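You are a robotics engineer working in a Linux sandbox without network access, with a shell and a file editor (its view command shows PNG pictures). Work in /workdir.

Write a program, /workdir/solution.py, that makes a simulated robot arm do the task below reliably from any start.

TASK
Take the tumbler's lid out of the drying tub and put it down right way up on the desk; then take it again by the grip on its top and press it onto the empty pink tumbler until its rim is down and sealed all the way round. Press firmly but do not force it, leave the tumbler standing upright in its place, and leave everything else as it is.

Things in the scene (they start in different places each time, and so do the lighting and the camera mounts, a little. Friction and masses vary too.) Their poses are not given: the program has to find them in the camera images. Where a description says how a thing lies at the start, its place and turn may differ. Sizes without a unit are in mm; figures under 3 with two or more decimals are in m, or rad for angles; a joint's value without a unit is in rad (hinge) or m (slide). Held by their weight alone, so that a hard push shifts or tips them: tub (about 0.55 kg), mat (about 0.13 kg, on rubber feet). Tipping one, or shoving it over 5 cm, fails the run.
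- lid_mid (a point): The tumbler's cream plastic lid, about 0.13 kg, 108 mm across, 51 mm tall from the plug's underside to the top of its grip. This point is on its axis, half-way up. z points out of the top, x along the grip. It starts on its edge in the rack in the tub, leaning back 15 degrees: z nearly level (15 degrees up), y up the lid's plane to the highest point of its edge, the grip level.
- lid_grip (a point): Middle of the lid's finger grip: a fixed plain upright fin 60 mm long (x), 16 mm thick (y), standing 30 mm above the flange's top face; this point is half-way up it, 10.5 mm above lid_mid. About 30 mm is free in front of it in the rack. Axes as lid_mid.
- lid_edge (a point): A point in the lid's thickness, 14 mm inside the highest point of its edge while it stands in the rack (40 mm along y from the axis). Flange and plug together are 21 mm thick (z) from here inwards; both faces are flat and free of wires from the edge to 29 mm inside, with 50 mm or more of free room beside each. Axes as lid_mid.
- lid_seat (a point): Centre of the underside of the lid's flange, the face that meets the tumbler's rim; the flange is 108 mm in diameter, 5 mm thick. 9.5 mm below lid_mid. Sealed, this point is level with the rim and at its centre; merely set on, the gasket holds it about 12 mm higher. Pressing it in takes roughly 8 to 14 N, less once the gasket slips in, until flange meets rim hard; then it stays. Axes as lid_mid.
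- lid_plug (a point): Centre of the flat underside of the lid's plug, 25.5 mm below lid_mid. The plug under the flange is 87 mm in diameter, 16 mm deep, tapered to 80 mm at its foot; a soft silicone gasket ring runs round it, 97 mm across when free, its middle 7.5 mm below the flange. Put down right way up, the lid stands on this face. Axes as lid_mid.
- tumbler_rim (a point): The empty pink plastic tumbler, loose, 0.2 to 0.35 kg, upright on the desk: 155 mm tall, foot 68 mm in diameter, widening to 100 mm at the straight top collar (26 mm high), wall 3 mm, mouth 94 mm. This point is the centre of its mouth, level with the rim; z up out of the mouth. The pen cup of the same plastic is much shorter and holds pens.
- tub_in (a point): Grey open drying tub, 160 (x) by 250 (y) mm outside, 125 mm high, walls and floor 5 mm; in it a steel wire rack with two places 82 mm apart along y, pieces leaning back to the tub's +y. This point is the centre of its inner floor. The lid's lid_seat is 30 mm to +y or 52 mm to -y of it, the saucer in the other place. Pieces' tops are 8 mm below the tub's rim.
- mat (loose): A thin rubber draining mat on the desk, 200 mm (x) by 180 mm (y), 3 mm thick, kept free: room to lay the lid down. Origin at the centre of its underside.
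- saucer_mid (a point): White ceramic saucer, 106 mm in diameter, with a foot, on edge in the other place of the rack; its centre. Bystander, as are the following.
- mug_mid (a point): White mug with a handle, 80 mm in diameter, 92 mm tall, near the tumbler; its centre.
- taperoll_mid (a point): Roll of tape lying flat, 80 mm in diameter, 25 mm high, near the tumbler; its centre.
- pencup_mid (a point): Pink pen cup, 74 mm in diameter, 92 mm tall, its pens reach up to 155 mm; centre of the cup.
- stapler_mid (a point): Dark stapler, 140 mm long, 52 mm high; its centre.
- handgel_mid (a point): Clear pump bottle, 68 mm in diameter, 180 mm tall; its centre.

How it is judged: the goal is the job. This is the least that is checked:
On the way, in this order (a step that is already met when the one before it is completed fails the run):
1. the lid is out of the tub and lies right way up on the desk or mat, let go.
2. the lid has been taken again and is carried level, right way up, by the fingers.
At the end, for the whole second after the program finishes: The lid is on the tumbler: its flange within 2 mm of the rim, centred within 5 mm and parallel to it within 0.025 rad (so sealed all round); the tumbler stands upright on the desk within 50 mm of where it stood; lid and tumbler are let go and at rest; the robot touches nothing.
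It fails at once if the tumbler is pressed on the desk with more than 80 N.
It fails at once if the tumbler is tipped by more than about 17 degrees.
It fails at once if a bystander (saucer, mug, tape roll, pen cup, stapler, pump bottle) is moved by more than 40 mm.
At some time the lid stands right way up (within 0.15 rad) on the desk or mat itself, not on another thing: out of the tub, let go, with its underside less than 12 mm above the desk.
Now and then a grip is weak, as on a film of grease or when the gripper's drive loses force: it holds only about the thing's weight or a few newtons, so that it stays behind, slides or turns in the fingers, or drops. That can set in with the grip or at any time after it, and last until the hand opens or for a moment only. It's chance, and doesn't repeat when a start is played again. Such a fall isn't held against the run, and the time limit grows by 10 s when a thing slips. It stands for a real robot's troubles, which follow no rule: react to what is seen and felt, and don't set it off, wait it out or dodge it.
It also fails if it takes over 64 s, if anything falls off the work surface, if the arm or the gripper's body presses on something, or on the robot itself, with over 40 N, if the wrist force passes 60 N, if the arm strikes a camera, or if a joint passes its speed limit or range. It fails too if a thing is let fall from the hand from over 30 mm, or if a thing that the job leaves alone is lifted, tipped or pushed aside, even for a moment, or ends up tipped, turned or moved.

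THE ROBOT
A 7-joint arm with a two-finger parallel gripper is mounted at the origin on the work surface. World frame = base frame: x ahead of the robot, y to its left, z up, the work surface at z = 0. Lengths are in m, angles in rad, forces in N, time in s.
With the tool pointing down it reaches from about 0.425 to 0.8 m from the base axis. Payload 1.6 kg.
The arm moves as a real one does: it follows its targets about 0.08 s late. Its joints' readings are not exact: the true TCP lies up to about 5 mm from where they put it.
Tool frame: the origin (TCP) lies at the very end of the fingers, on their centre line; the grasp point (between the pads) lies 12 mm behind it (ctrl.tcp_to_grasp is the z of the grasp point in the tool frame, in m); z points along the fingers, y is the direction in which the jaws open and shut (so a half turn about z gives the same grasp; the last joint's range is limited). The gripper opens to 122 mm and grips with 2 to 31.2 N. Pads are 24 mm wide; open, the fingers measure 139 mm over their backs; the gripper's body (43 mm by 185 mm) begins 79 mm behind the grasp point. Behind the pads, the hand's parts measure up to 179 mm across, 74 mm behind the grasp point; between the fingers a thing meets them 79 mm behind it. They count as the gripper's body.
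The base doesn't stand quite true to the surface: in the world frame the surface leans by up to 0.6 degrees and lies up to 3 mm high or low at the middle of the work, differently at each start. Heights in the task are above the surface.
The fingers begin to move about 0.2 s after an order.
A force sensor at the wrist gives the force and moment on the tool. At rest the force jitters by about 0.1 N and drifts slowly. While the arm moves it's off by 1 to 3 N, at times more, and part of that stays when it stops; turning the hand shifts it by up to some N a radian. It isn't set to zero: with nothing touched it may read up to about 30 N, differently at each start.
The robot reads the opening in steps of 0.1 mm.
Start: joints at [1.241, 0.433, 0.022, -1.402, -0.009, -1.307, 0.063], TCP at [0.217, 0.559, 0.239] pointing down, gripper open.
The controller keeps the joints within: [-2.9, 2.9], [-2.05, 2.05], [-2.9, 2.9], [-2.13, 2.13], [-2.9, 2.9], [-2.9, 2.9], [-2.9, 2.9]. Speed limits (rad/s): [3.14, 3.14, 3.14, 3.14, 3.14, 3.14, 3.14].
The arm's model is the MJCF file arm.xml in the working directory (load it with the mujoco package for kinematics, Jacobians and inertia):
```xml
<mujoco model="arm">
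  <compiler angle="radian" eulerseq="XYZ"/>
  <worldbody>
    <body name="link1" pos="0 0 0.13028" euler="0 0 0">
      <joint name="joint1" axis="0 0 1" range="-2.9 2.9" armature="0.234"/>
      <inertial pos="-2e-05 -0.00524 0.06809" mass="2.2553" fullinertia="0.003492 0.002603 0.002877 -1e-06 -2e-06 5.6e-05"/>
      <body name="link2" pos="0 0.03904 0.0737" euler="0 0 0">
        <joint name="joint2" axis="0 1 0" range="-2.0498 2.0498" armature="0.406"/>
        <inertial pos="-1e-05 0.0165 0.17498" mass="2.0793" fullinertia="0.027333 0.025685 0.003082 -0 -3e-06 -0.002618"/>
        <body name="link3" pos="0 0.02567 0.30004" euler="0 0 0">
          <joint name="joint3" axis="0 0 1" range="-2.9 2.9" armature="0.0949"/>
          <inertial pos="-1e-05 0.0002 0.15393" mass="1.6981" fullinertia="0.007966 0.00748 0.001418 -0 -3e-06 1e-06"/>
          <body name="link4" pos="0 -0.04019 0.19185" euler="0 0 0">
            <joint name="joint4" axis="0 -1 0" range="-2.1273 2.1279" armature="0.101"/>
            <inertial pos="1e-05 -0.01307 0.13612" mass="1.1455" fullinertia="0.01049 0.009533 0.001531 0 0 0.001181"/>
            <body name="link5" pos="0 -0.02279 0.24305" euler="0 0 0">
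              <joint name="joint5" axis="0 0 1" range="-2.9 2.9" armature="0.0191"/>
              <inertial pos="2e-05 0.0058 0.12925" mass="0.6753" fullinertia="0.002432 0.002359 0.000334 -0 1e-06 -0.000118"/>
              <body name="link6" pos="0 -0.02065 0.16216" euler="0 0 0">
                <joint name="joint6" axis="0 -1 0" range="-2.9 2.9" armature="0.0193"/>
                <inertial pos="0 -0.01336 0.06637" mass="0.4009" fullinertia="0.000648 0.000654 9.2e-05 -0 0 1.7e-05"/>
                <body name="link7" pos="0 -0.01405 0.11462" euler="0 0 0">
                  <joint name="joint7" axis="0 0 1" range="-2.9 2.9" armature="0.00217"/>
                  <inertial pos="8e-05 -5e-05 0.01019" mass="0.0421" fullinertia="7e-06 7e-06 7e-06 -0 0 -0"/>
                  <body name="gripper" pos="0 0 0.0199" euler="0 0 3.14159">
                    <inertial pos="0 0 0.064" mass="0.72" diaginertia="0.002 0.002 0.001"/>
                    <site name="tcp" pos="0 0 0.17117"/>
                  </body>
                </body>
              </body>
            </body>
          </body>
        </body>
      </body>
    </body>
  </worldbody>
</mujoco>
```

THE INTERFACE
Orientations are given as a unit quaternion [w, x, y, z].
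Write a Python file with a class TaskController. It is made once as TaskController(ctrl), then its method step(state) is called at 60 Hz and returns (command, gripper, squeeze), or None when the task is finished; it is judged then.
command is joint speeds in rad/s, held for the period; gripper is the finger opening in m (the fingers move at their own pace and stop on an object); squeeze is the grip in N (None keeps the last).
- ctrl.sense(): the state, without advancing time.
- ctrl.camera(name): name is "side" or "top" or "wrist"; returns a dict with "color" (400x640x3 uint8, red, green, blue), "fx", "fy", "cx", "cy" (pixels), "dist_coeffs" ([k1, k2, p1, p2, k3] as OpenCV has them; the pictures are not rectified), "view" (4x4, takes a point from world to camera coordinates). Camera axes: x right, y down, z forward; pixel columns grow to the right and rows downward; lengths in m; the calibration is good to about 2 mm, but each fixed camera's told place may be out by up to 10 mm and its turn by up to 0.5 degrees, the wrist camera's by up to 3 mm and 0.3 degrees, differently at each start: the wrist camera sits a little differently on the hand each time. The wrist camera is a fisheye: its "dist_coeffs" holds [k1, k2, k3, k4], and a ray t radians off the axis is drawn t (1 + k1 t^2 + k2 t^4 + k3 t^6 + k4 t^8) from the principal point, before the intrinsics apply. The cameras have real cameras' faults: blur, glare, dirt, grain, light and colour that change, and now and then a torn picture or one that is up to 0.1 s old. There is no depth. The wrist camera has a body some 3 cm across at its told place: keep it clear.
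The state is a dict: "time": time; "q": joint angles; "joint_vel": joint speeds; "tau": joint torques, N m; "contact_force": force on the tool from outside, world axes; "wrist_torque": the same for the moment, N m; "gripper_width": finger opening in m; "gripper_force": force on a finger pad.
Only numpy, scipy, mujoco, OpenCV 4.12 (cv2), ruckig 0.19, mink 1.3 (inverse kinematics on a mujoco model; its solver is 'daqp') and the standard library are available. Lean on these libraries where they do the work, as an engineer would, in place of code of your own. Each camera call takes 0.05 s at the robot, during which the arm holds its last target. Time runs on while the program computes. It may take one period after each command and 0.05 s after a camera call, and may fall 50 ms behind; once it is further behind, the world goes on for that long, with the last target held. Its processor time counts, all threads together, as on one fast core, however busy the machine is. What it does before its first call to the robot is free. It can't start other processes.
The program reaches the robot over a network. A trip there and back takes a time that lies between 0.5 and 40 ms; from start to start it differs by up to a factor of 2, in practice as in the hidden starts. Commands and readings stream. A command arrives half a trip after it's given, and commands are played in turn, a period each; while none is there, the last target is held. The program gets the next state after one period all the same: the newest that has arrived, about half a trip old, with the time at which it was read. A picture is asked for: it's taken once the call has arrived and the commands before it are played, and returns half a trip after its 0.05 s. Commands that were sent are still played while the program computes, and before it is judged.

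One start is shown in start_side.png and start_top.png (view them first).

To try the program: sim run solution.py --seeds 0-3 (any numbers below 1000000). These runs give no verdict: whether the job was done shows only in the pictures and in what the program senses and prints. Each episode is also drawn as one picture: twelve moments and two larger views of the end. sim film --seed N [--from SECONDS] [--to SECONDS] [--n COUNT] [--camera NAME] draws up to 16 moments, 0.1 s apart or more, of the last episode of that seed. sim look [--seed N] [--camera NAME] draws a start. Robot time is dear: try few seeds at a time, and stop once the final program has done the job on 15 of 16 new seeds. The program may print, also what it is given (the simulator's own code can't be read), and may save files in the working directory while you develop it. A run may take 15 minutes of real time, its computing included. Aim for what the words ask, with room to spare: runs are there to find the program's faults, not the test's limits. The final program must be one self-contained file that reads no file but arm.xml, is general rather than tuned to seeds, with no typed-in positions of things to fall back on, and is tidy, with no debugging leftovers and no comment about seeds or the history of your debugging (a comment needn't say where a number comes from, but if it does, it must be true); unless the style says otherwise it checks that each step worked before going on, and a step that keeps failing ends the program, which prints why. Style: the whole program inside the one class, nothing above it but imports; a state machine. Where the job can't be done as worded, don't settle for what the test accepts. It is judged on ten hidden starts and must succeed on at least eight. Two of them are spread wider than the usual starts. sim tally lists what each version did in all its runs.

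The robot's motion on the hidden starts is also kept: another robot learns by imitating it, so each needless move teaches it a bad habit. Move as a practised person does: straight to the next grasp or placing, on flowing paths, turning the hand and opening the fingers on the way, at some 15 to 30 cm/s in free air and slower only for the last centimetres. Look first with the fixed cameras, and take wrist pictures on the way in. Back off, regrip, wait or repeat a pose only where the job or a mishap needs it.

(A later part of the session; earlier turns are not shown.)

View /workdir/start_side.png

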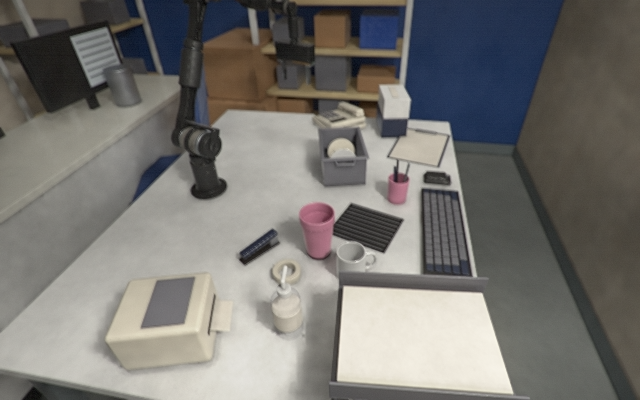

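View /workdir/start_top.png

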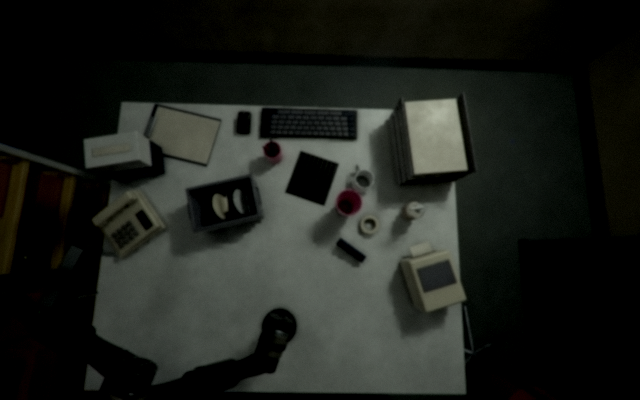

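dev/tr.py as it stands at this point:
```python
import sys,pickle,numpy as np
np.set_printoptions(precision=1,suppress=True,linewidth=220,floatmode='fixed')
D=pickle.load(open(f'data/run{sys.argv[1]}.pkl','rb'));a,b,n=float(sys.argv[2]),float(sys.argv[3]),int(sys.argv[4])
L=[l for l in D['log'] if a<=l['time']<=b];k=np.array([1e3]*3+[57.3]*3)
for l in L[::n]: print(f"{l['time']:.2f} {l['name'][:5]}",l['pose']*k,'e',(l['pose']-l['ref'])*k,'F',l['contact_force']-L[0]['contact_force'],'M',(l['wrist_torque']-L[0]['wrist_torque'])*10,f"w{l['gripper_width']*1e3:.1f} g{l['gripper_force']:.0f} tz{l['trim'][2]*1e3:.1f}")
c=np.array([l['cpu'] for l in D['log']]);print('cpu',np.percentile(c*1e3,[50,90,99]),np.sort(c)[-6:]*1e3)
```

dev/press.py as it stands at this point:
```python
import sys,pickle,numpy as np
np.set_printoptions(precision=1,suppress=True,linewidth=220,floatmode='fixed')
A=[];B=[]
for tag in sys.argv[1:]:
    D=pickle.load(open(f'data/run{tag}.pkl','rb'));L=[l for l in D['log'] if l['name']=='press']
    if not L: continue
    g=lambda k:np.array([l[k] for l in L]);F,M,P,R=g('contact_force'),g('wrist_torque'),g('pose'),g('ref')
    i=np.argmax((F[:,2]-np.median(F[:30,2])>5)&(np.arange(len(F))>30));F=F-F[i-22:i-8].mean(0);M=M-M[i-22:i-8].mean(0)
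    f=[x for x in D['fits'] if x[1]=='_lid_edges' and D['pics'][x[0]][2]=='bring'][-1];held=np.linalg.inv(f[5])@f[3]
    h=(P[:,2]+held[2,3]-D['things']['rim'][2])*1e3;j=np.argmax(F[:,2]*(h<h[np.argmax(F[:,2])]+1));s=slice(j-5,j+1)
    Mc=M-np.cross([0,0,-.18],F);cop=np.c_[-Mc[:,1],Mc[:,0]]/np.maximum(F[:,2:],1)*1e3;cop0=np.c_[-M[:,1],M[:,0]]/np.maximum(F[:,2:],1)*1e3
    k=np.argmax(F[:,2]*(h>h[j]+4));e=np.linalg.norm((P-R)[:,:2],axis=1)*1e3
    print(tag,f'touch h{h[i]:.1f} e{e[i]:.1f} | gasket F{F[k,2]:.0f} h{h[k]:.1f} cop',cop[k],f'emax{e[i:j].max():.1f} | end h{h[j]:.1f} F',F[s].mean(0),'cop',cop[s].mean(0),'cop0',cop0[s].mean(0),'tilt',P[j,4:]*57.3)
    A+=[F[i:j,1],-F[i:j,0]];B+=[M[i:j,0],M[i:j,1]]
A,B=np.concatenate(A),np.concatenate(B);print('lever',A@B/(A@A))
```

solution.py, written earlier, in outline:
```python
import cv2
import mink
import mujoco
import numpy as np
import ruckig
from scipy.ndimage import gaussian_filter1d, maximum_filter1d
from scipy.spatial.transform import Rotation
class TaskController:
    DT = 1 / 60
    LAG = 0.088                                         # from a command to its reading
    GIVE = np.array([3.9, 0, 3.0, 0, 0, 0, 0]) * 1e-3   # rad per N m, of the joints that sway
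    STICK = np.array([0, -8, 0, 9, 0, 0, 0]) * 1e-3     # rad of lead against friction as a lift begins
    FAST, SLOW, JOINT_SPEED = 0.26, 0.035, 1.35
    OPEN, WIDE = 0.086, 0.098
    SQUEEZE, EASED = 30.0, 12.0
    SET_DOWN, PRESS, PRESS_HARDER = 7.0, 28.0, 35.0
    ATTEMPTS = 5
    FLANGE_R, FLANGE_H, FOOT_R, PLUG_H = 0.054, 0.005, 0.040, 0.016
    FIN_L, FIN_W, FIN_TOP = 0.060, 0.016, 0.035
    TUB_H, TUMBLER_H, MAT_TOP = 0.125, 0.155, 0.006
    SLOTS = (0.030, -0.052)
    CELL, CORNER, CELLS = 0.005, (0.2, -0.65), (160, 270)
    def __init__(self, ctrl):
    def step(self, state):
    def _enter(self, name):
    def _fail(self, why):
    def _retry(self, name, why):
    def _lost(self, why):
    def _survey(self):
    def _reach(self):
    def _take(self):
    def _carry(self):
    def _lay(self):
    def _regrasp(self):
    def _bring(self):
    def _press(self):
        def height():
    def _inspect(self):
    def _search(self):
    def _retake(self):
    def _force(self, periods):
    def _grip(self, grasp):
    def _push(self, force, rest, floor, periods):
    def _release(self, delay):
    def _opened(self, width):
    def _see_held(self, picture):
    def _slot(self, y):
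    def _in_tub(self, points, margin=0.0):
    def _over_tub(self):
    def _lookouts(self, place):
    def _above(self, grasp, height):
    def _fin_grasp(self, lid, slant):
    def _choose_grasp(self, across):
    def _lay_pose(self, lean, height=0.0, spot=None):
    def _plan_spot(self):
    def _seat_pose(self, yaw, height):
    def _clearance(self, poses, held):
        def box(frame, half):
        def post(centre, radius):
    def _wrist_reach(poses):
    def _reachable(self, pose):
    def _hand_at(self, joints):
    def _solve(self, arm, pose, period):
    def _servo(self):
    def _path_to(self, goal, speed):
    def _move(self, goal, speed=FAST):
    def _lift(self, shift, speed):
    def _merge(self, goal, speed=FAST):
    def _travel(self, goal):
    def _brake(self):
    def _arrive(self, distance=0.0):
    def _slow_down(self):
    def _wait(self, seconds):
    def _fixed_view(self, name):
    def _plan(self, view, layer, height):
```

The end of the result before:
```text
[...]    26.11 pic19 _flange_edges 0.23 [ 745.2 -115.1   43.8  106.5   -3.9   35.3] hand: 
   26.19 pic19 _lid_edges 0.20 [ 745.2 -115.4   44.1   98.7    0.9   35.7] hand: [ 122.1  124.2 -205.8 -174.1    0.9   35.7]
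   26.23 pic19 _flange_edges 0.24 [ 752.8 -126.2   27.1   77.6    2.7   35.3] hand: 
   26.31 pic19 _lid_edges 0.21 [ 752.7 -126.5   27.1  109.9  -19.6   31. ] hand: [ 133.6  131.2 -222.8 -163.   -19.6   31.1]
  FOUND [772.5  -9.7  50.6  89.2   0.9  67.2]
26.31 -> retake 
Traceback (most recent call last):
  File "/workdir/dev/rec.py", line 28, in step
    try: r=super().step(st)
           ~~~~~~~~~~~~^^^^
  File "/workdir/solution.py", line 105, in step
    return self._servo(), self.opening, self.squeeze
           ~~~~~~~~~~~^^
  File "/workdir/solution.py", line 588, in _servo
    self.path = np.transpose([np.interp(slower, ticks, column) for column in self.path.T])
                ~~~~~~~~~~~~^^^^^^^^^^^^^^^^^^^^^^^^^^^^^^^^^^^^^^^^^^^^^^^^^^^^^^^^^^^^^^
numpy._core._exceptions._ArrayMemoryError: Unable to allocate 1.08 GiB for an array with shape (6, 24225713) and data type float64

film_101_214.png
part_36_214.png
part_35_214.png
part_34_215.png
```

```bash
cd /workdir && python dev/tr.py 18802 13.8 17.4 6; python dev/press.py 18802; cat dev/pic.py; python dev/pic.py 18802:9,11,12,13,14,19
```

View /workdir/m.png

View /workdir/pics/part_35_214.png

```text
13.80 bring [ 586.0 -304.2  210.8  -87.9    0.0   -0.3] e [-0.8  5.4  2.6 -0.1  0.1 -0.3] F [0.0 0.0 0.0] M [0.0 0.0 0.0] w59.8 g30 tz-2.3
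13.90 bring [ 585.9 -312.1  206.5  -88.0   -0.1   -0.2] e [-0.5  2.5  1.2 -0.2  0.0 -0.1] F [ 0.9 -0.5 -0.2] M [-0.0 -0.1 -0.2] w59.8 g30 tz-2.1
14.00 press [ 585.7 -317.9  203.7  -88.1   -0.1   -0.0] e [-0.6 -0.7  1.1 -0.3 -0.1  0.0] F [-0.1 -0.1 -0.2] M [-0.0 -0.0 -0.3] w59.8 g30 tz-2.1
14.10 press [ 585.0 -321.8  201.5  -88.2   -0.2    0.0] e [-1.2 -4.1  1.9 -0.4 -0.1  0.1] F [-0.0 -0.2 -0.5] M [ 0.0 -0.1 -0.2] w59.8 g30 tz-2.1
14.20 press [ 585.0 -323.8  200.4  -88.3   -0.3    0.1] e [-1.2 -6.1  1.7 -0.5 -0.2  0.1] F [-0.5 -0.8 -0.5] M [-0.3  0.3 -0.3] w59.8 g30 tz-2.1
14.30 press [ 586.1 -322.4  200.1  -88.2   -0.3    0.2] e [-0.0 -4.8  2.2 -0.3 -0.2  0.2] F [ 0.4 -0.3 -0.3] M [-0.0 -0.4 -0.0] w59.8 g30 tz-2.1
14.40 press [ 585.5 -319.6  198.3  -88.0   -0.2   -0.1] e [-0.7 -1.9  3.0 -0.1 -0.1 -0.0] F [ 0.3  0.1 -0.4] M [ 0.1  0.0 -0.3] w59.8 g30 tz-2.1
14.50 press [ 585.3 -316.4  195.0  -87.7   -0.0   -0.3] e [-0.9  1.3  3.2  0.1  0.1 -0.3] F [-0.7 -0.0 -0.3] M [-0.1  0.2 -0.3] w59.8 g30 tz-2.1
14.60 press [ 586.5 -313.1  190.6  -87.5    0.1   -0.4] e [ 0.3  4.6  2.2  0.4  0.1 -0.3] F [-0.2  0.9 -0.2] M [ 0.1  0.1 -0.1] w59.8 g30 tz-2.1
14.70 press [ 587.8 -312.2  189.5  -87.2    0.0   -0.2] e [ 1.6  5.5  4.6  0.7  0.1 -0.1] F [-1.2  0.8  6.6] M [4.6 2.9 0.3] w59.8 g30 tz-2.1
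14.80 press [ 588.2 -313.8  188.4  -87.3   -0.1    0.1] e [ 2.0  3.8  7.0  0.6 -0.1  0.1] F [-2.2  0.5  9.6] M [6.0 2.9 0.3] w59.8 g30 tz-2.1
14.90 press [ 589.3 -314.1  186.9  -87.2   -0.3    0.3] e [ 3.1  3.5  9.0  0.6 -0.2  0.3] F [-1.5  1.3 12.8] M [6.0 3.2 0.4] w59.8 g30 tz-2.1
15.00 press [ 589.0 -316.5  185.6  -87.4   -0.4    0.4] e [ 2.8  1.2 11.2  0.4 -0.3  0.4] F [-1.9  1.3 15.8] M [6.5 2.3 0.6] w59.8 g30 tz-2.1
15.10 press [ 590.1 -317.4  184.1  -87.6   -0.5    0.7] e [ 3.9  0.3 13.2  0.3 -0.4  0.7] F [-1.2  0.8 18.0] M [ 6.2 -1.0  0.4] w59.8 g30 tz-2.1
15.20 press [ 590.6 -318.5  182.1  -87.6   -0.6    0.7] e [ 4.4 -0.8 14.7  0.2 -0.5  0.8] F [-0.9  0.8 21.0] M [ 4.4 -2.3  0.3] w59.8 g30 tz-2.1
15.30 press [ 590.3 -319.8  181.4  -87.7   -0.7    0.8] e [ 4.1 -2.1 17.1  0.2 -0.6  0.8] F [-2.2  0.6 22.9] M [ 5.1 -1.1  0.6] w59.8 g30 tz-2.1
15.40 press [ 590.8 -320.2  181.4  -87.7   -0.7    0.8] e [ 4.6 -2.5 19.2  0.1 -0.6  0.8] F [-2.6  1.4 24.0] M [6.6 2.0 0.5] w59.8 g30 tz-2.1
15.50 press [ 590.7 -320.5  181.2  -87.7   -0.7    0.8] e [ 4.6 -2.8 19.9  0.1 -0.6  0.8] F [-2.5  1.5 27.0] M [6.2 1.1 0.6] w59.8 g30 tz-2.1
15.60 press [ 590.6 -320.5  181.2  -87.7   -0.7    0.8] e [ 4.4 -2.8 20.2  0.1 -0.6  0.8] F [-2.4  1.2 27.1] M [5.9 0.1 0.7] w59.8 g30 tz-2.1
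15.70 press [ 590.4 -320.2  181.1  -87.7   -0.6    0.7] e [ 4.2 -2.6 21.6  0.1 -0.5  0.8] F [-1.7  0.8 26.6] M [ 4.7 -2.4  0.7] w59.8 g30 tz-2.1
15.80 press [ 590.2 -320.4  181.0  -87.8   -0.6    0.7] e [ 4.1 -2.7 24.7  0.1 -0.5  0.7] F [-2.1  0.8 30.2] M [ 5.3 -3.4  0.5] w59.8 g30 tz-2.1
15.90 press [ 590.1 -320.7  180.7  -87.7   -0.7    0.7] e [ 3.9 -3.0 25.9  0.1 -0.6  0.7] F [-1.6  1.1 31.7] M [ 6.1 -2.5  0.5] w59.8 g30 tz-2.1
16.00 press [ 589.5 -320.7  180.4  -87.8   -0.7    0.6] e [ 3.3 -3.1 26.2  0.1 -0.6  0.6] F [-2.9  1.7 34.1] M [ 6.5 -3.0  0.5] w59.8 g30 tz-2.1
16.10 press [ 589.4 -320.6  180.4  -87.8   -0.7    0.6] e [ 3.2 -2.9 26.9  0.0 -0.6  0.6] F [-1.5  1.5 33.2] M [ 5.6 -4.1  0.5] w59.8 g30 tz-2.1
16.20 press [ 589.3 -320.6  180.5  -87.8   -0.7    0.6] e [ 3.1 -3.0 26.5  0.0 -0.6  0.6] F [-1.7  1.1 33.1] M [ 5.5 -4.6  0.5] w59.8 g30 tz-2.1
16.30 press [ 589.2 -320.5  180.4  -87.8   -0.7    0.6] e [ 3.0 -2.9 21.9  0.0 -0.6  0.6] F [-2.0  0.7 33.1] M [ 4.8 -6.8  0.6] w59.8 g30 tz-2.1
16.40 press [ 589.1 -320.1  180.7  -87.9   -0.4    0.3] e [ 3.0 -2.4 12.6 -0.0 -0.3  0.3] F [ 2.0 -1.0 27.5] M [  1.1 -11.3   0.1] w59.8 g30 tz-2.1
16.50 press [ 584.6 -319.0  180.3  -88.6   -0.0   -0.7] e [-1.6 -1.4  2.3 -0.8  0.1 -0.7] F [ 2.5 -2.3 16.5] M [-3.6 -7.7 -0.2] w59.8 g30 tz-2.1
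16.60 inspe [ 575.4 -313.2  179.3  -88.8    1.4   -2.3] e [-10.8   4.5  -4.4  -1.0   1.5  -2.2] F [0.4 0.3 8.7] M [ 0.6 -0.4 -0.1] w71.9 g4 tz-2.2
16.70 inspe [ 576.3 -313.9  179.2  -88.9    1.3   -2.1] e [-9.8  3.8 -8.0 -1.1  1.4 -2.1] F [ 0.3 -0.4  5.7] M [-0.1 -0.8 -0.1] w90.4 g3 tz-1.5
16.80 inspe [ 577.0 -313.1  180.0  -88.7    1.4   -2.1] e [ -9.2   4.6 -16.4  -0.8   1.5  -2.1] F [ 1.3 -1.0  0.2] M [-0.5 -2.5 -0.3] w97.1 g1 tz-0.6
16.90 inspe [ 575.9 -311.3  188.2  -88.3    1.6   -2.4] e [-10.3   6.4 -22.9  -0.4   1.7  -2.4] F [-0.3  0.0 -0.9] M [ 0.1 -0.0 -0.2] w97.8 g0 tz0.1
17.00 inspe [ 578.9 -311.6  207.4  -88.1    1.2   -1.8] e [ -7.3   6.1 -19.4  -0.2   1.3  -1.8] F [0.8 1.0 0.7] M [ 0.4 -0.4  0.0] w98.0 g0 tz0.5
17.10 inspe [ 579.4 -313.4  225.6  -88.1    1.0   -1.5] e [ -6.8   4.3 -13.1  -0.3   1.1  -1.5] F [0.5 0.2 1.5] M [-0.3  0.1 -0.1] w98.0 g0 tz0.7
17.20 inspe [ 580.0 -313.7  238.2  -88.1    0.9   -1.3] e [-6.2  4.0 -5.6 -0.2  1.0 -1.2] F [-0.2  0.4  0.8] M [ 0.2 -0.1 -0.2] w98.0 g0 tz1.0
17.30 searc [ 581.4 -313.6  244.3  -87.9    0.7   -1.0] e [-4.8  4.1 -1.0 -0.1  0.8 -1.0] F [-0.1 -0.4  1.0] M [ 0.1 -0.2 -0.1] w98.0 g0 tz1.1
17.40 searc [ 581.7 -314.7  245.6  -87.9    0.6   -0.9] e [-4.4  3.0 -0.3 -0.1  0.7 -0.8] F [-0.5 -0.3  0.4] M [-0.1 -0.1 -0.1] w98.0 g0 tz1.0
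cpu [  0.0   6.5 704.1] [1336.2 1378.6 1449.2 1505.6 1649.7 1781.1]
18802 touch h14.9 e6.1 | gasket F18 h10.4 cop [ 2.3 26.7] emax6.1 | end h5.7 F [-2.0  1.3 33.7] cop [18.6 11.9] cop0 [ 7.8 19.0] tilt [-0.7  0.6]
lever 0.13734334808428975
import sys,pickle,numpy as np,cv2
sys.path.insert(0,'.');import solution
class C: tcp_to_grasp=-.0115
s=solution.TaskController(C());out=[]
for arg in sys.argv[1:]:
  tag,_,sel=arg.partition(':')
  D=pickle.load(open(f'data/run{tag}.pkl','rb'))
  for i,(n,t,st,p) in enumerate(D['pics']):
    if (sel and str(i) not in sel.split(',')) or (not sel and (n!='wrist' or i<6)): continue
    im=p['color'][...,::-1].copy()
    for j,sh,g,T,sc,h,vw,*_ in D['fits']:
        if j==i and sh not in('_fin_edges','_pad_edges') and n=='wrist' and hasattr(s,sh):
            p=dict(p,view=vw);e=getattr(s,sh)(s._apply(np.linalg.inv(T),np.linalg.inv(p['view'])[:3,3]))
            for u in s._project(p,s._apply(T,e[:,:3])):
                if 0<u[0]<639 and 0<u[1]<399: im[int(u[1]+.5),int(u[0]+.5)]=(0,0,255) if sh!='_rim_edges' else (0,255,0)
    im=im[:360,80:560].copy();cv2.putText(im,f'{tag} {i} {t:.1f} {st}',(5,15),0,.5,(0,255,255),1);out.append(im)
while len(out)%4: out.append(out[0]*0)
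cv2.imwrite('m.png',np.vstack([np.hstack(out[i:i+4]) for i in range(0,len(out),4)]))
```

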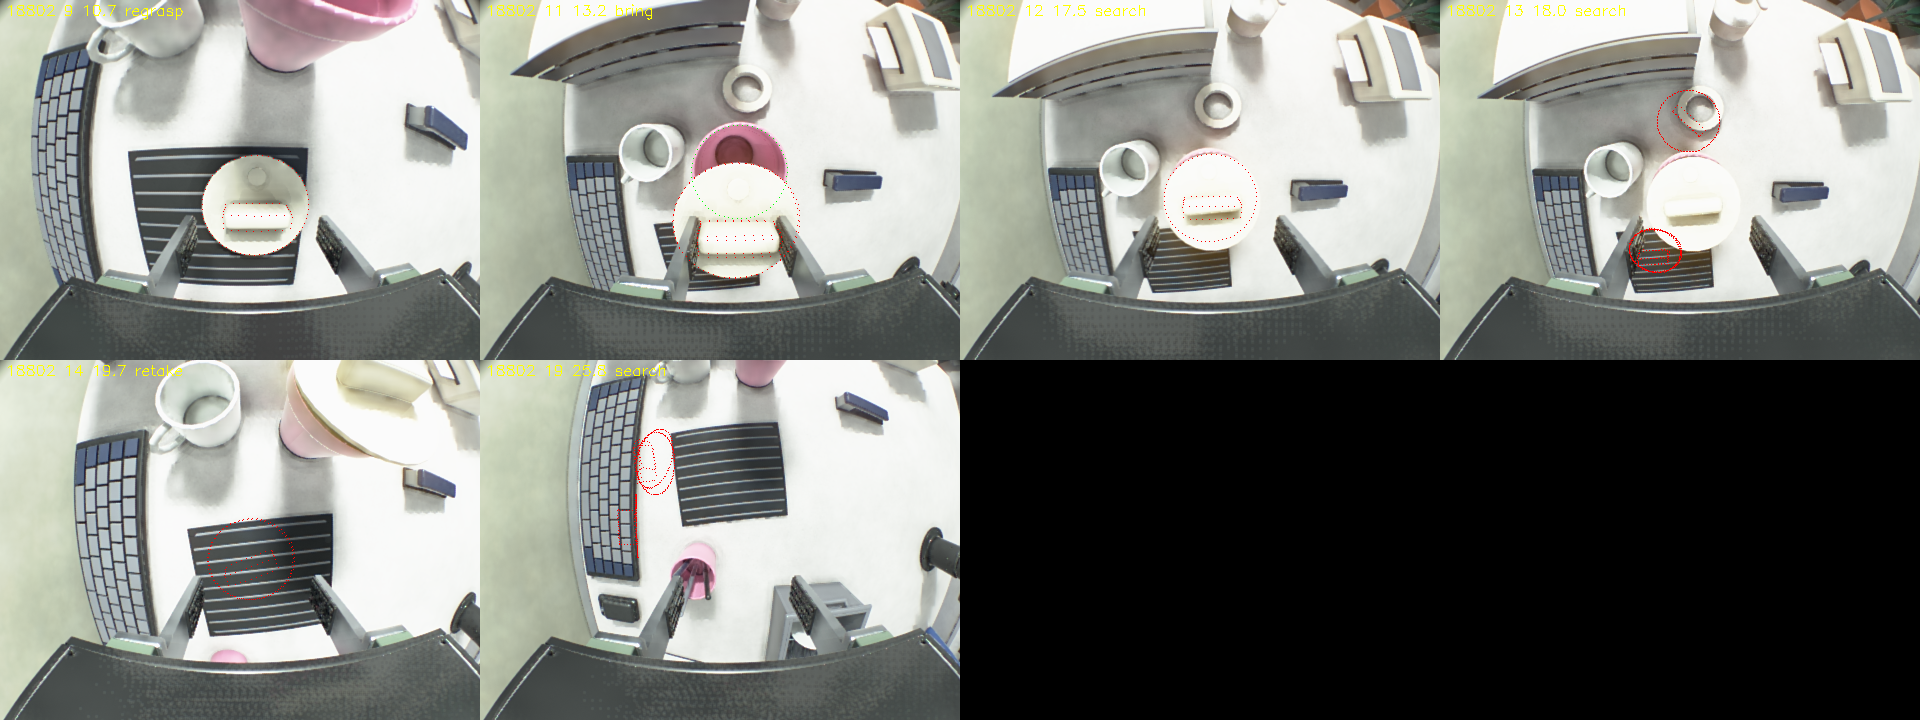

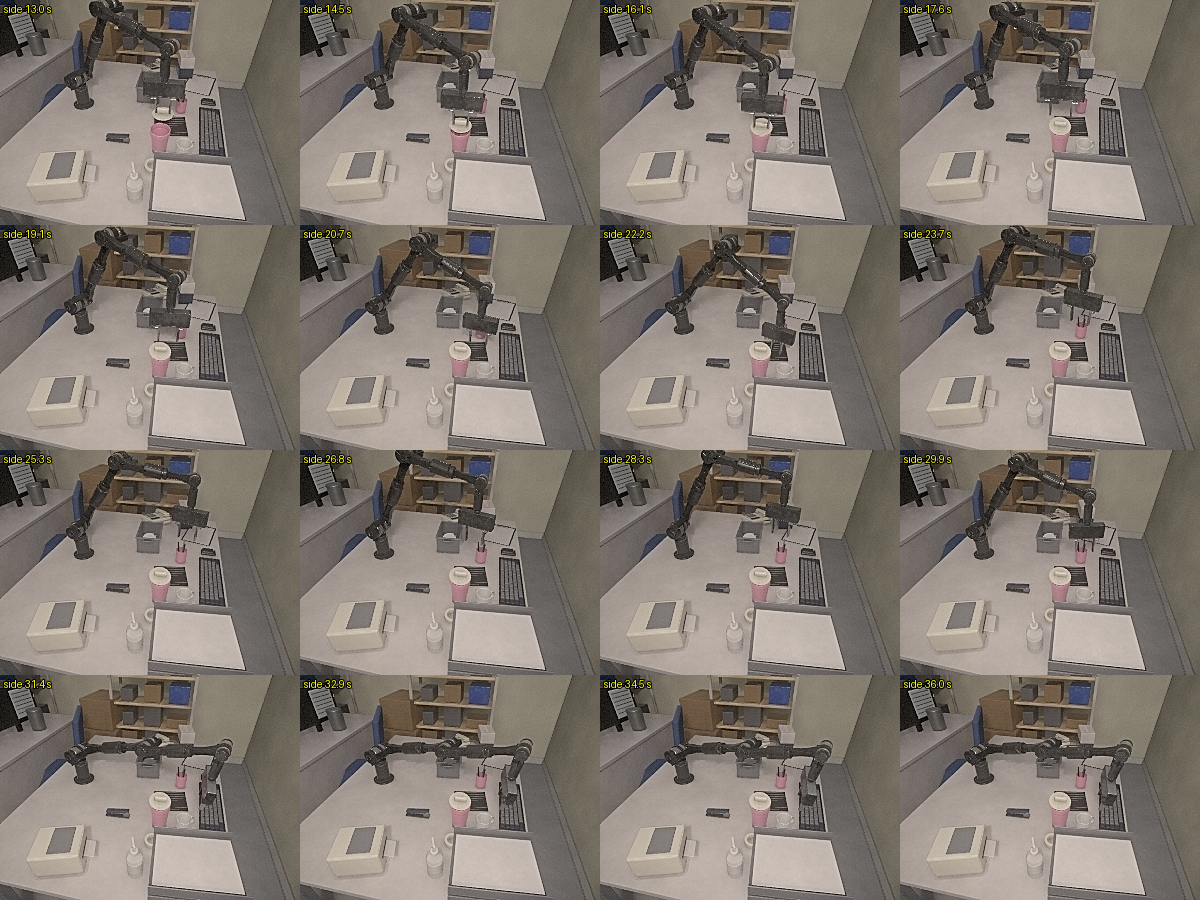

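```bash
cd /workdir && python dev/press.py 18802 22109 8416 19979 14905 15499 21436 28607 10405 7776 22243 14226; cat > dev/id.py <<'E'
import sys,pickle,numpy as np,cv2,mujoco
sys.path.insert(0,'.');import solution
class C: tcp_to_grasp=-.0115
def load(tag):
    s=solution.TaskController(C())
    D=pickle.load(open(f'data/run{tag}.pkl','rb'));L=D['log'][:-1]
    L=L[:next((i for i,l in enumerate(L) if l['name']=='inspect'),len(L))]
    s.arm.update(L[0]['q']);s.posture.set_target(L[0]['q']);qc=[];qr=[];I=[];lead=np.zeros(7);sp=np.zeros(7)
    for l in L:
        v=s._solve(s.arm,l['ref']+l['trim'],s.DT);tq=np.zeros(7);mujoco.mj_makeM(s.arm.model,s.arm.data);mujoco.mj_mulM(s.arm.model,s.arm.data,tq,(v-sp)/s.DT);sp=v
        lead+=.5*(np.clip(tq*s.GIVE,-.012,.012)-lead);qc.append(s.arm.q+lead);qr.append(s.arm.q.copy())
        M=np.zeros((7,7));mujoco.mj_fullM(s.arm.model,M,s.arm.data.qM) if hasattr(s.arm.data,'qM') else None;I.append(M[0,0])
    g=lambda k:np.array([l[k] for l in L])
    return dict(t=g('time'),q=g('q'),v=g('joint_vel'),tau=g('tau'),nm=g('name'),qc=np.array(qc),qr=np.array(qr),I=np.array(I),pose=g('pose'),ref=g('ref'),trim=g('trim'),F=g('contact_force'))
if __name__=='__main__':
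    rows=[]
    for tag in sys.argv[1:]:
        d=load(tag);pickle.dump(d,open(f'/tmp/id{tag}.pkl','wb'));t=d['t'];i=np.argmax(d['nm']=='press');t0=t[i]-2.5
        im=np.full((220,950,3),255,np.uint8);cv2.line(im,(0,110),(950,110),(200,200,200));cv2.line(im,(500,0),(500,220),(200,200,200))
        P=lambda y,c:cv2.polylines(im,[np.c_[(t-t0)*200,110-y].astype(np.int32)],False,c)
        lagd=lambda x:np.interp(t-.088,t,x)
        P((d['q'][:,0]-lagd(d['qr'][:,0]))*5000,(0,0,255));P((d['q'][:,2]-lagd(d['qr'][:,2]))*5000,(0,160,0));P(d['v'][:,0]*150,(255,0,0));P(d['tau'][:,0]*15,(0,0,0))
        P((d['pose'][:,1]-lagd(d['ref'][:,1]))*8000,(255,0,255));P((d['F'][:,2]-d['F'][i,2])*3,(0,200,200))
        cv2.putText(im,tag,(3,15),0,.5,(0,0,0));rows.append(im)
    cv2.imwrite('m.png',np.vstack([np.hstack(rows[i:i+2]) for i in range(0,len(rows),2)]))
E
python dev/id.py 18802 22109 8416 19979 14905 15499 21436 28607 10405 7776 22243 14226
```

View /workdir/m.png

```text
18802 touch h14.9 e6.1 | gasket F18 h10.4 cop [ 2.3 26.7] emax6.1 | end h5.7 F [-2.0  1.3 33.7] cop [18.6 11.9] cop0 [ 7.8 19.0] tilt [-0.7  0.6]
22109 touch h6.3 e0.4 | gasket F25 h-2.8 cop [ -2.8 -24.2] emax7.1 | end h-7.4 F [-3.4  2.2 29.1] cop [-13.5 -17.9] cop0 [-34.5  -4.5] tilt [-0.7  0.1]
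8416 touch h9.8 e1.3 | gasket F20 h6.6 cop [15.7 -9.3] emax2.4 | end h-2.5 F [-3.4  4.5 28.4] cop [-12.8   4.2] cop0 [-34.4  32.5] tilt [-0.3  0.2]
19979 touch h9.0 e0.6 | gasket F17 h-3.0 cop [ -9.6 -29.2] emax7.1 | end h-7.0 F [-2.6  1.9 28.7] cop [-28.5 -14.4] cop0 [-45.0  -2.5] tilt [-0.6  0.0]
14905 touch h15.7 e4.0 | gasket F18 h11.3 cop [  3.3 -16.3] emax5.8 | end h1.6 F [-4.4  4.8 28.2] cop [-26.4   2.0] cop0 [-54.2  32.4] tilt [-0.0 -0.1]
15499 touch h10.6 e0.7 | gasket F16 h8.7 cop [-0.2  3.3] emax2.8 | end h-1.2 F [-4.6  3.1 27.4] cop [-1.6 15.3] cop0 [-32.0  35.6] tilt [-0.5  0.2]
21436 touch h8.4 e0.7 | gasket F16 h6.6 cop [ 2.5 -4.6] emax3.4 | end h-3.5 F [-4.2  2.3 27.5] cop [-0.8  6.6] cop0 [-28.2  21.4] tilt [-0.7  0.1]
28607 touch h8.1 e0.6 | gasket F17 h5.2 cop [8.9 4.3] emax2.2 | end h-3.8 F [-3.8  4.5 28.0] cop [-10.6  13.0] cop0 [-34.7  41.9] tilt [-0.3  0.2]
10405 touch h15.1 e3.9 | gasket F19 h10.6 cop [ 6.1 -2.6] emax5.3 | end h1.5 F [-2.7  4.3 27.4] cop [-16.8   3.2] cop0 [-34.8  31.7] tilt [-0.1  0.2]
7776 touch h9.5 e0.4 | gasket F20 h5.9 cop [  8.2 -17.4] emax4.9 | end h-3.0 F [-3.1  2.1 28.7] cop [-35.8   4.6] cop0 [-55.1  17.7] tilt [-0.5 -0.1]
22243 touch h10.3 e0.5 | gasket F18 h8.2 cop [  3.3 -10.6] emax4.7 | end h-1.8 F [-4.1  2.6 27.1] cop [-24.3  24.6] cop0 [-51.4  41.6] tilt [-0.0  0.1]
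14226 touch h9.9 e0.7 | gasket F20 h7.1 cop [ 7.8 -5.4] emax4.3 | end h-2.1 F [-1.3  1.2 15.2] cop [-2.3  1.5] cop0 [-20.6  15.0] tilt [-0.2 -0.1]
lever 0.2220103797133744
Traceback (most recent call last):
  File "/workdir/dev/id.py", line 18, in <module>
    d=load(tag);pickle.dump(d,open(f'/tmp/id{tag}.pkl','wb'));t=d['t'];i=np.argmax(d['nm']=='press');t0=t[i]-2.5
  File "/workdir/dev/id.py", line 12, in load
    M=np.zeros((7,7));mujoco.mj_fullM(s.arm.model,M,s.arm.data.qM) if hasattr(s.arm.data,'qM') else None;I.append(M[0,0])
                      ~~~~~~~~~~~~~~~^^^^^^^^^^^^^^^^^^^^^^^^^^^^^
TypeError: mj_fullM(): incompatible function arguments. The following argument types are supported:
    1. (m: mujoco._structs.MjModel, d: mujoco._structs.MjData, dst: typing.Annotated[numpy.typing.NDArray[numpy.float64], "[m, n]", "flags.writeable", "flags.c_contiguous"]) -> None

Invoked with: <mujoco._structs.MjModel object at 0x7f7995959430>, array([[0., 0., 0., 0., 0., 0., 0.],
       [0., 0., 0., 0., 0., 0., 0.],
       [0., 0., 0., 0., 0., 0., 0.],
       [0., 0., 0., 0., 0., 0., 0.],
       [0., 0., 0., 0., 0., 0., 0.],
       [0., 0., 0., 0., 0., 0., 0.],
       [0., 0., 0., 0., 0., 0., 0.]]), array([ 1.11495365e+00,  1.95598001e+00, -7.26748147e-02,  4.88296264e-01,
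        8.95908319e-02,  5.33369895e-01,  4.89279353e-01,  3.84033002e-03,
       -3.84752801e-01,  5.13871913e-03,  5.20603388e-02, -1.65525483e-02,
        8.13199102e-02,  1.80150002e-02,  1.00481106e-01,  5.27581069e-02,
       -1.59207228e-03,  5.20300403e-02,  1.56854904e-02,  2.57688504e-02,
        6.27573217e-03,  3.17700037e-03, -2.35559714e-07,  2.64826400e-04,
        3.30821251e-06, -9.12056287e-04,  6.74249090e-06, -1.00494867e-03])
```

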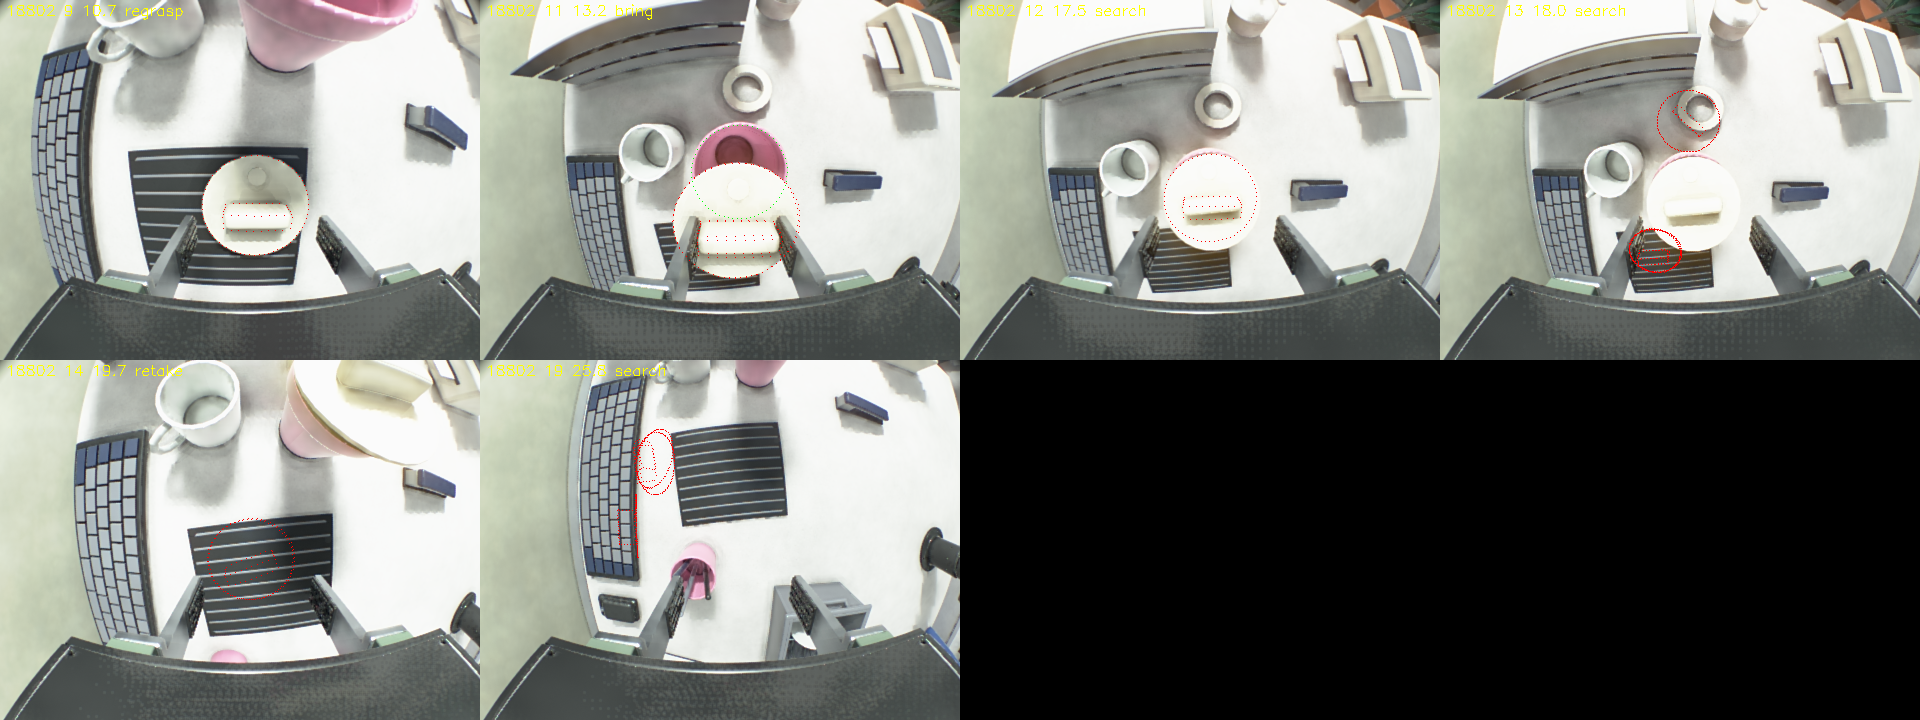

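```bash
cd /workdir && sed -i "s/mujoco.mj_fullM(s.arm.model,M,s.arm.data.qM) if hasattr(s.arm.data,'qM') else None/mujoco.mj_fullM(s.arm.model,s.arm.data,M)/" dev/id.py && python dev/id.py 18802 22109 8416 19979 14905 15499 21436 28607 10405 7776 22243 14226; cat dev/press.py
```

View /workdir/m.png

```text
import sys,pickle,numpy as np
np.set_printoptions(precision=1,suppress=True,linewidth=220,floatmode='fixed')
A=[];B=[]
for tag in sys.argv[1:]:
    D=pickle.load(open(f'data/run{tag}.pkl','rb'));L=[l for l in D['log'] if l['name']=='press']
    if not L: continue
    g=lambda k:np.array([l[k] for l in L]);F,M,P,R=g('contact_force'),g('wrist_torque'),g('pose'),g('ref')
    i=np.argmax((F[:,2]-np.median(F[:30,2])>5)&(np.arange(len(F))>30));F=F-F[i-22:i-8].mean(0);M=M-M[i-22:i-8].mean(0)
    f=[x for x in D['fits'] if x[1]=='_lid_edges' and D['pics'][x[0]][2]=='bring'][-1];held=np.linalg.inv(f[5])@f[3]
    h=(P[:,2]+held[2,3]-D['things']['rim'][2])*1e3;j=np.argmax(F[:,2]*(h<h[np.argmax(F[:,2])]+1));s=slice(j-5,j+1)
    Mc=M-np.cross([0,0,-.18],F);cop=np.c_[-Mc[:,1],Mc[:,0]]/np.maximum(F[:,2:],1)*1e3;cop0=np.c_[-M[:,1],M[:,0]]/np.maximum(F[:,2:],1)*1e3
    k=np.argmax(F[:,2]*(h>h[j]+4));e=np.linalg.norm((P-R)[:,:2],axis=1)*1e3
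    print(tag,f'touch h{h[i]:.1f} e{e[i]:.1f} | gasket F{F[k,2]:.0f} h{h[k]:.1f} cop',cop[k],f'emax{e[i:j].max():.1f} | end h{h[j]:.1f} F',F[s].mean(0),'cop',cop[s].mean(0),'cop0',cop0[s].mean(0),'tilt',P[j,4:]*57.3)
    A+=[F[i:j,1],-F[i:j,0]];B+=[M[i:j,0],M[i:j,1]]
A,B=np.concatenate(A),np.concatenate(B);print('lever',A@B/(A@A))
```

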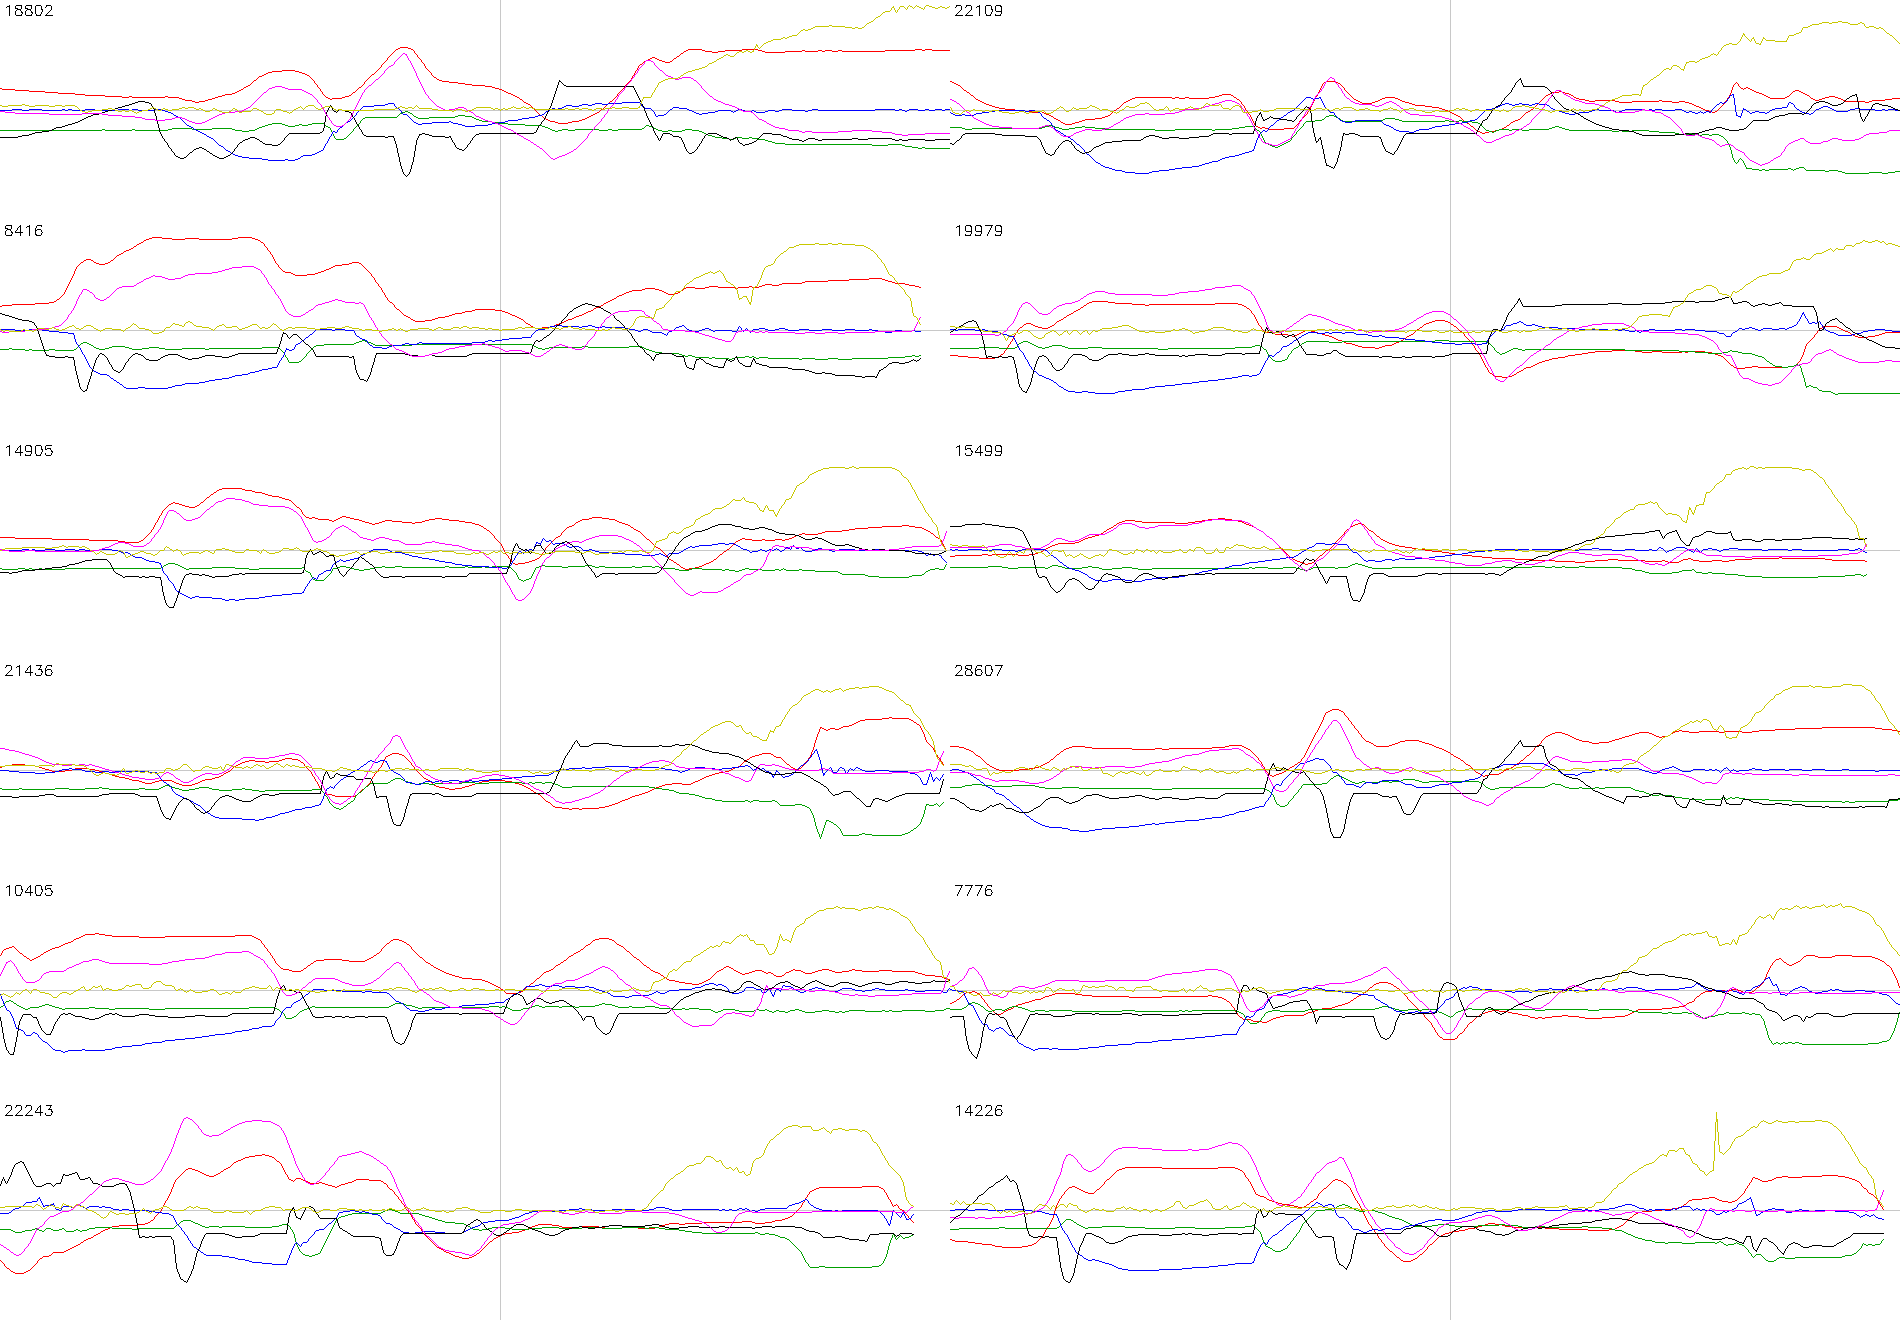

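```bash
cd /workdir && cat > /tmp/p.py <<'E'
import pickle,numpy as np,cv2,sys
rows=[]
for tag in ('18802','19979','14905','10405'):
    d=pickle.load(open(f'/tmp/id{tag}.pkl','rb'));t=d['t'];i=np.argmax(d['nm']=='press');t0=t[i]-1.2
    im=np.full((600,950,3),255,np.uint8)
    for y in range(0,600,50): cv2.line(im,(0,y),(950,y),(230,230,230))
    for x in range(0,950,100): cv2.line(im,(x,0),(x,600),(230,230,230))
    P=lambda y,c:cv2.polylines(im,[np.c_[(t-t0)*400,450-y].astype(np.int32)],False,c)
    z=d['q'][i+50,0]
    P((d['q'][:,0]-z)*5000,(0,0,255));P((d['qc'][:,0]-z)*5000,(255,0,0));P((d['qr'][:,0]-z)*5000,(255,180,0));P(d['tau'][:,0]*25,(0,0,0));P(d['v'][:,0]*1000,(0,160,0))
    cv2.putText(im,f"{tag} I={d['I'][i]:.2f}",(3,15),0,.5,(0,0,0));rows.append(im)
cv2.imwrite('m.png',np.vstack([np.hstack(rows[i:i+2]) for i in range(0,len(rows),2)]))
E
python /tmp/p.py
```

View /workdir/m.png

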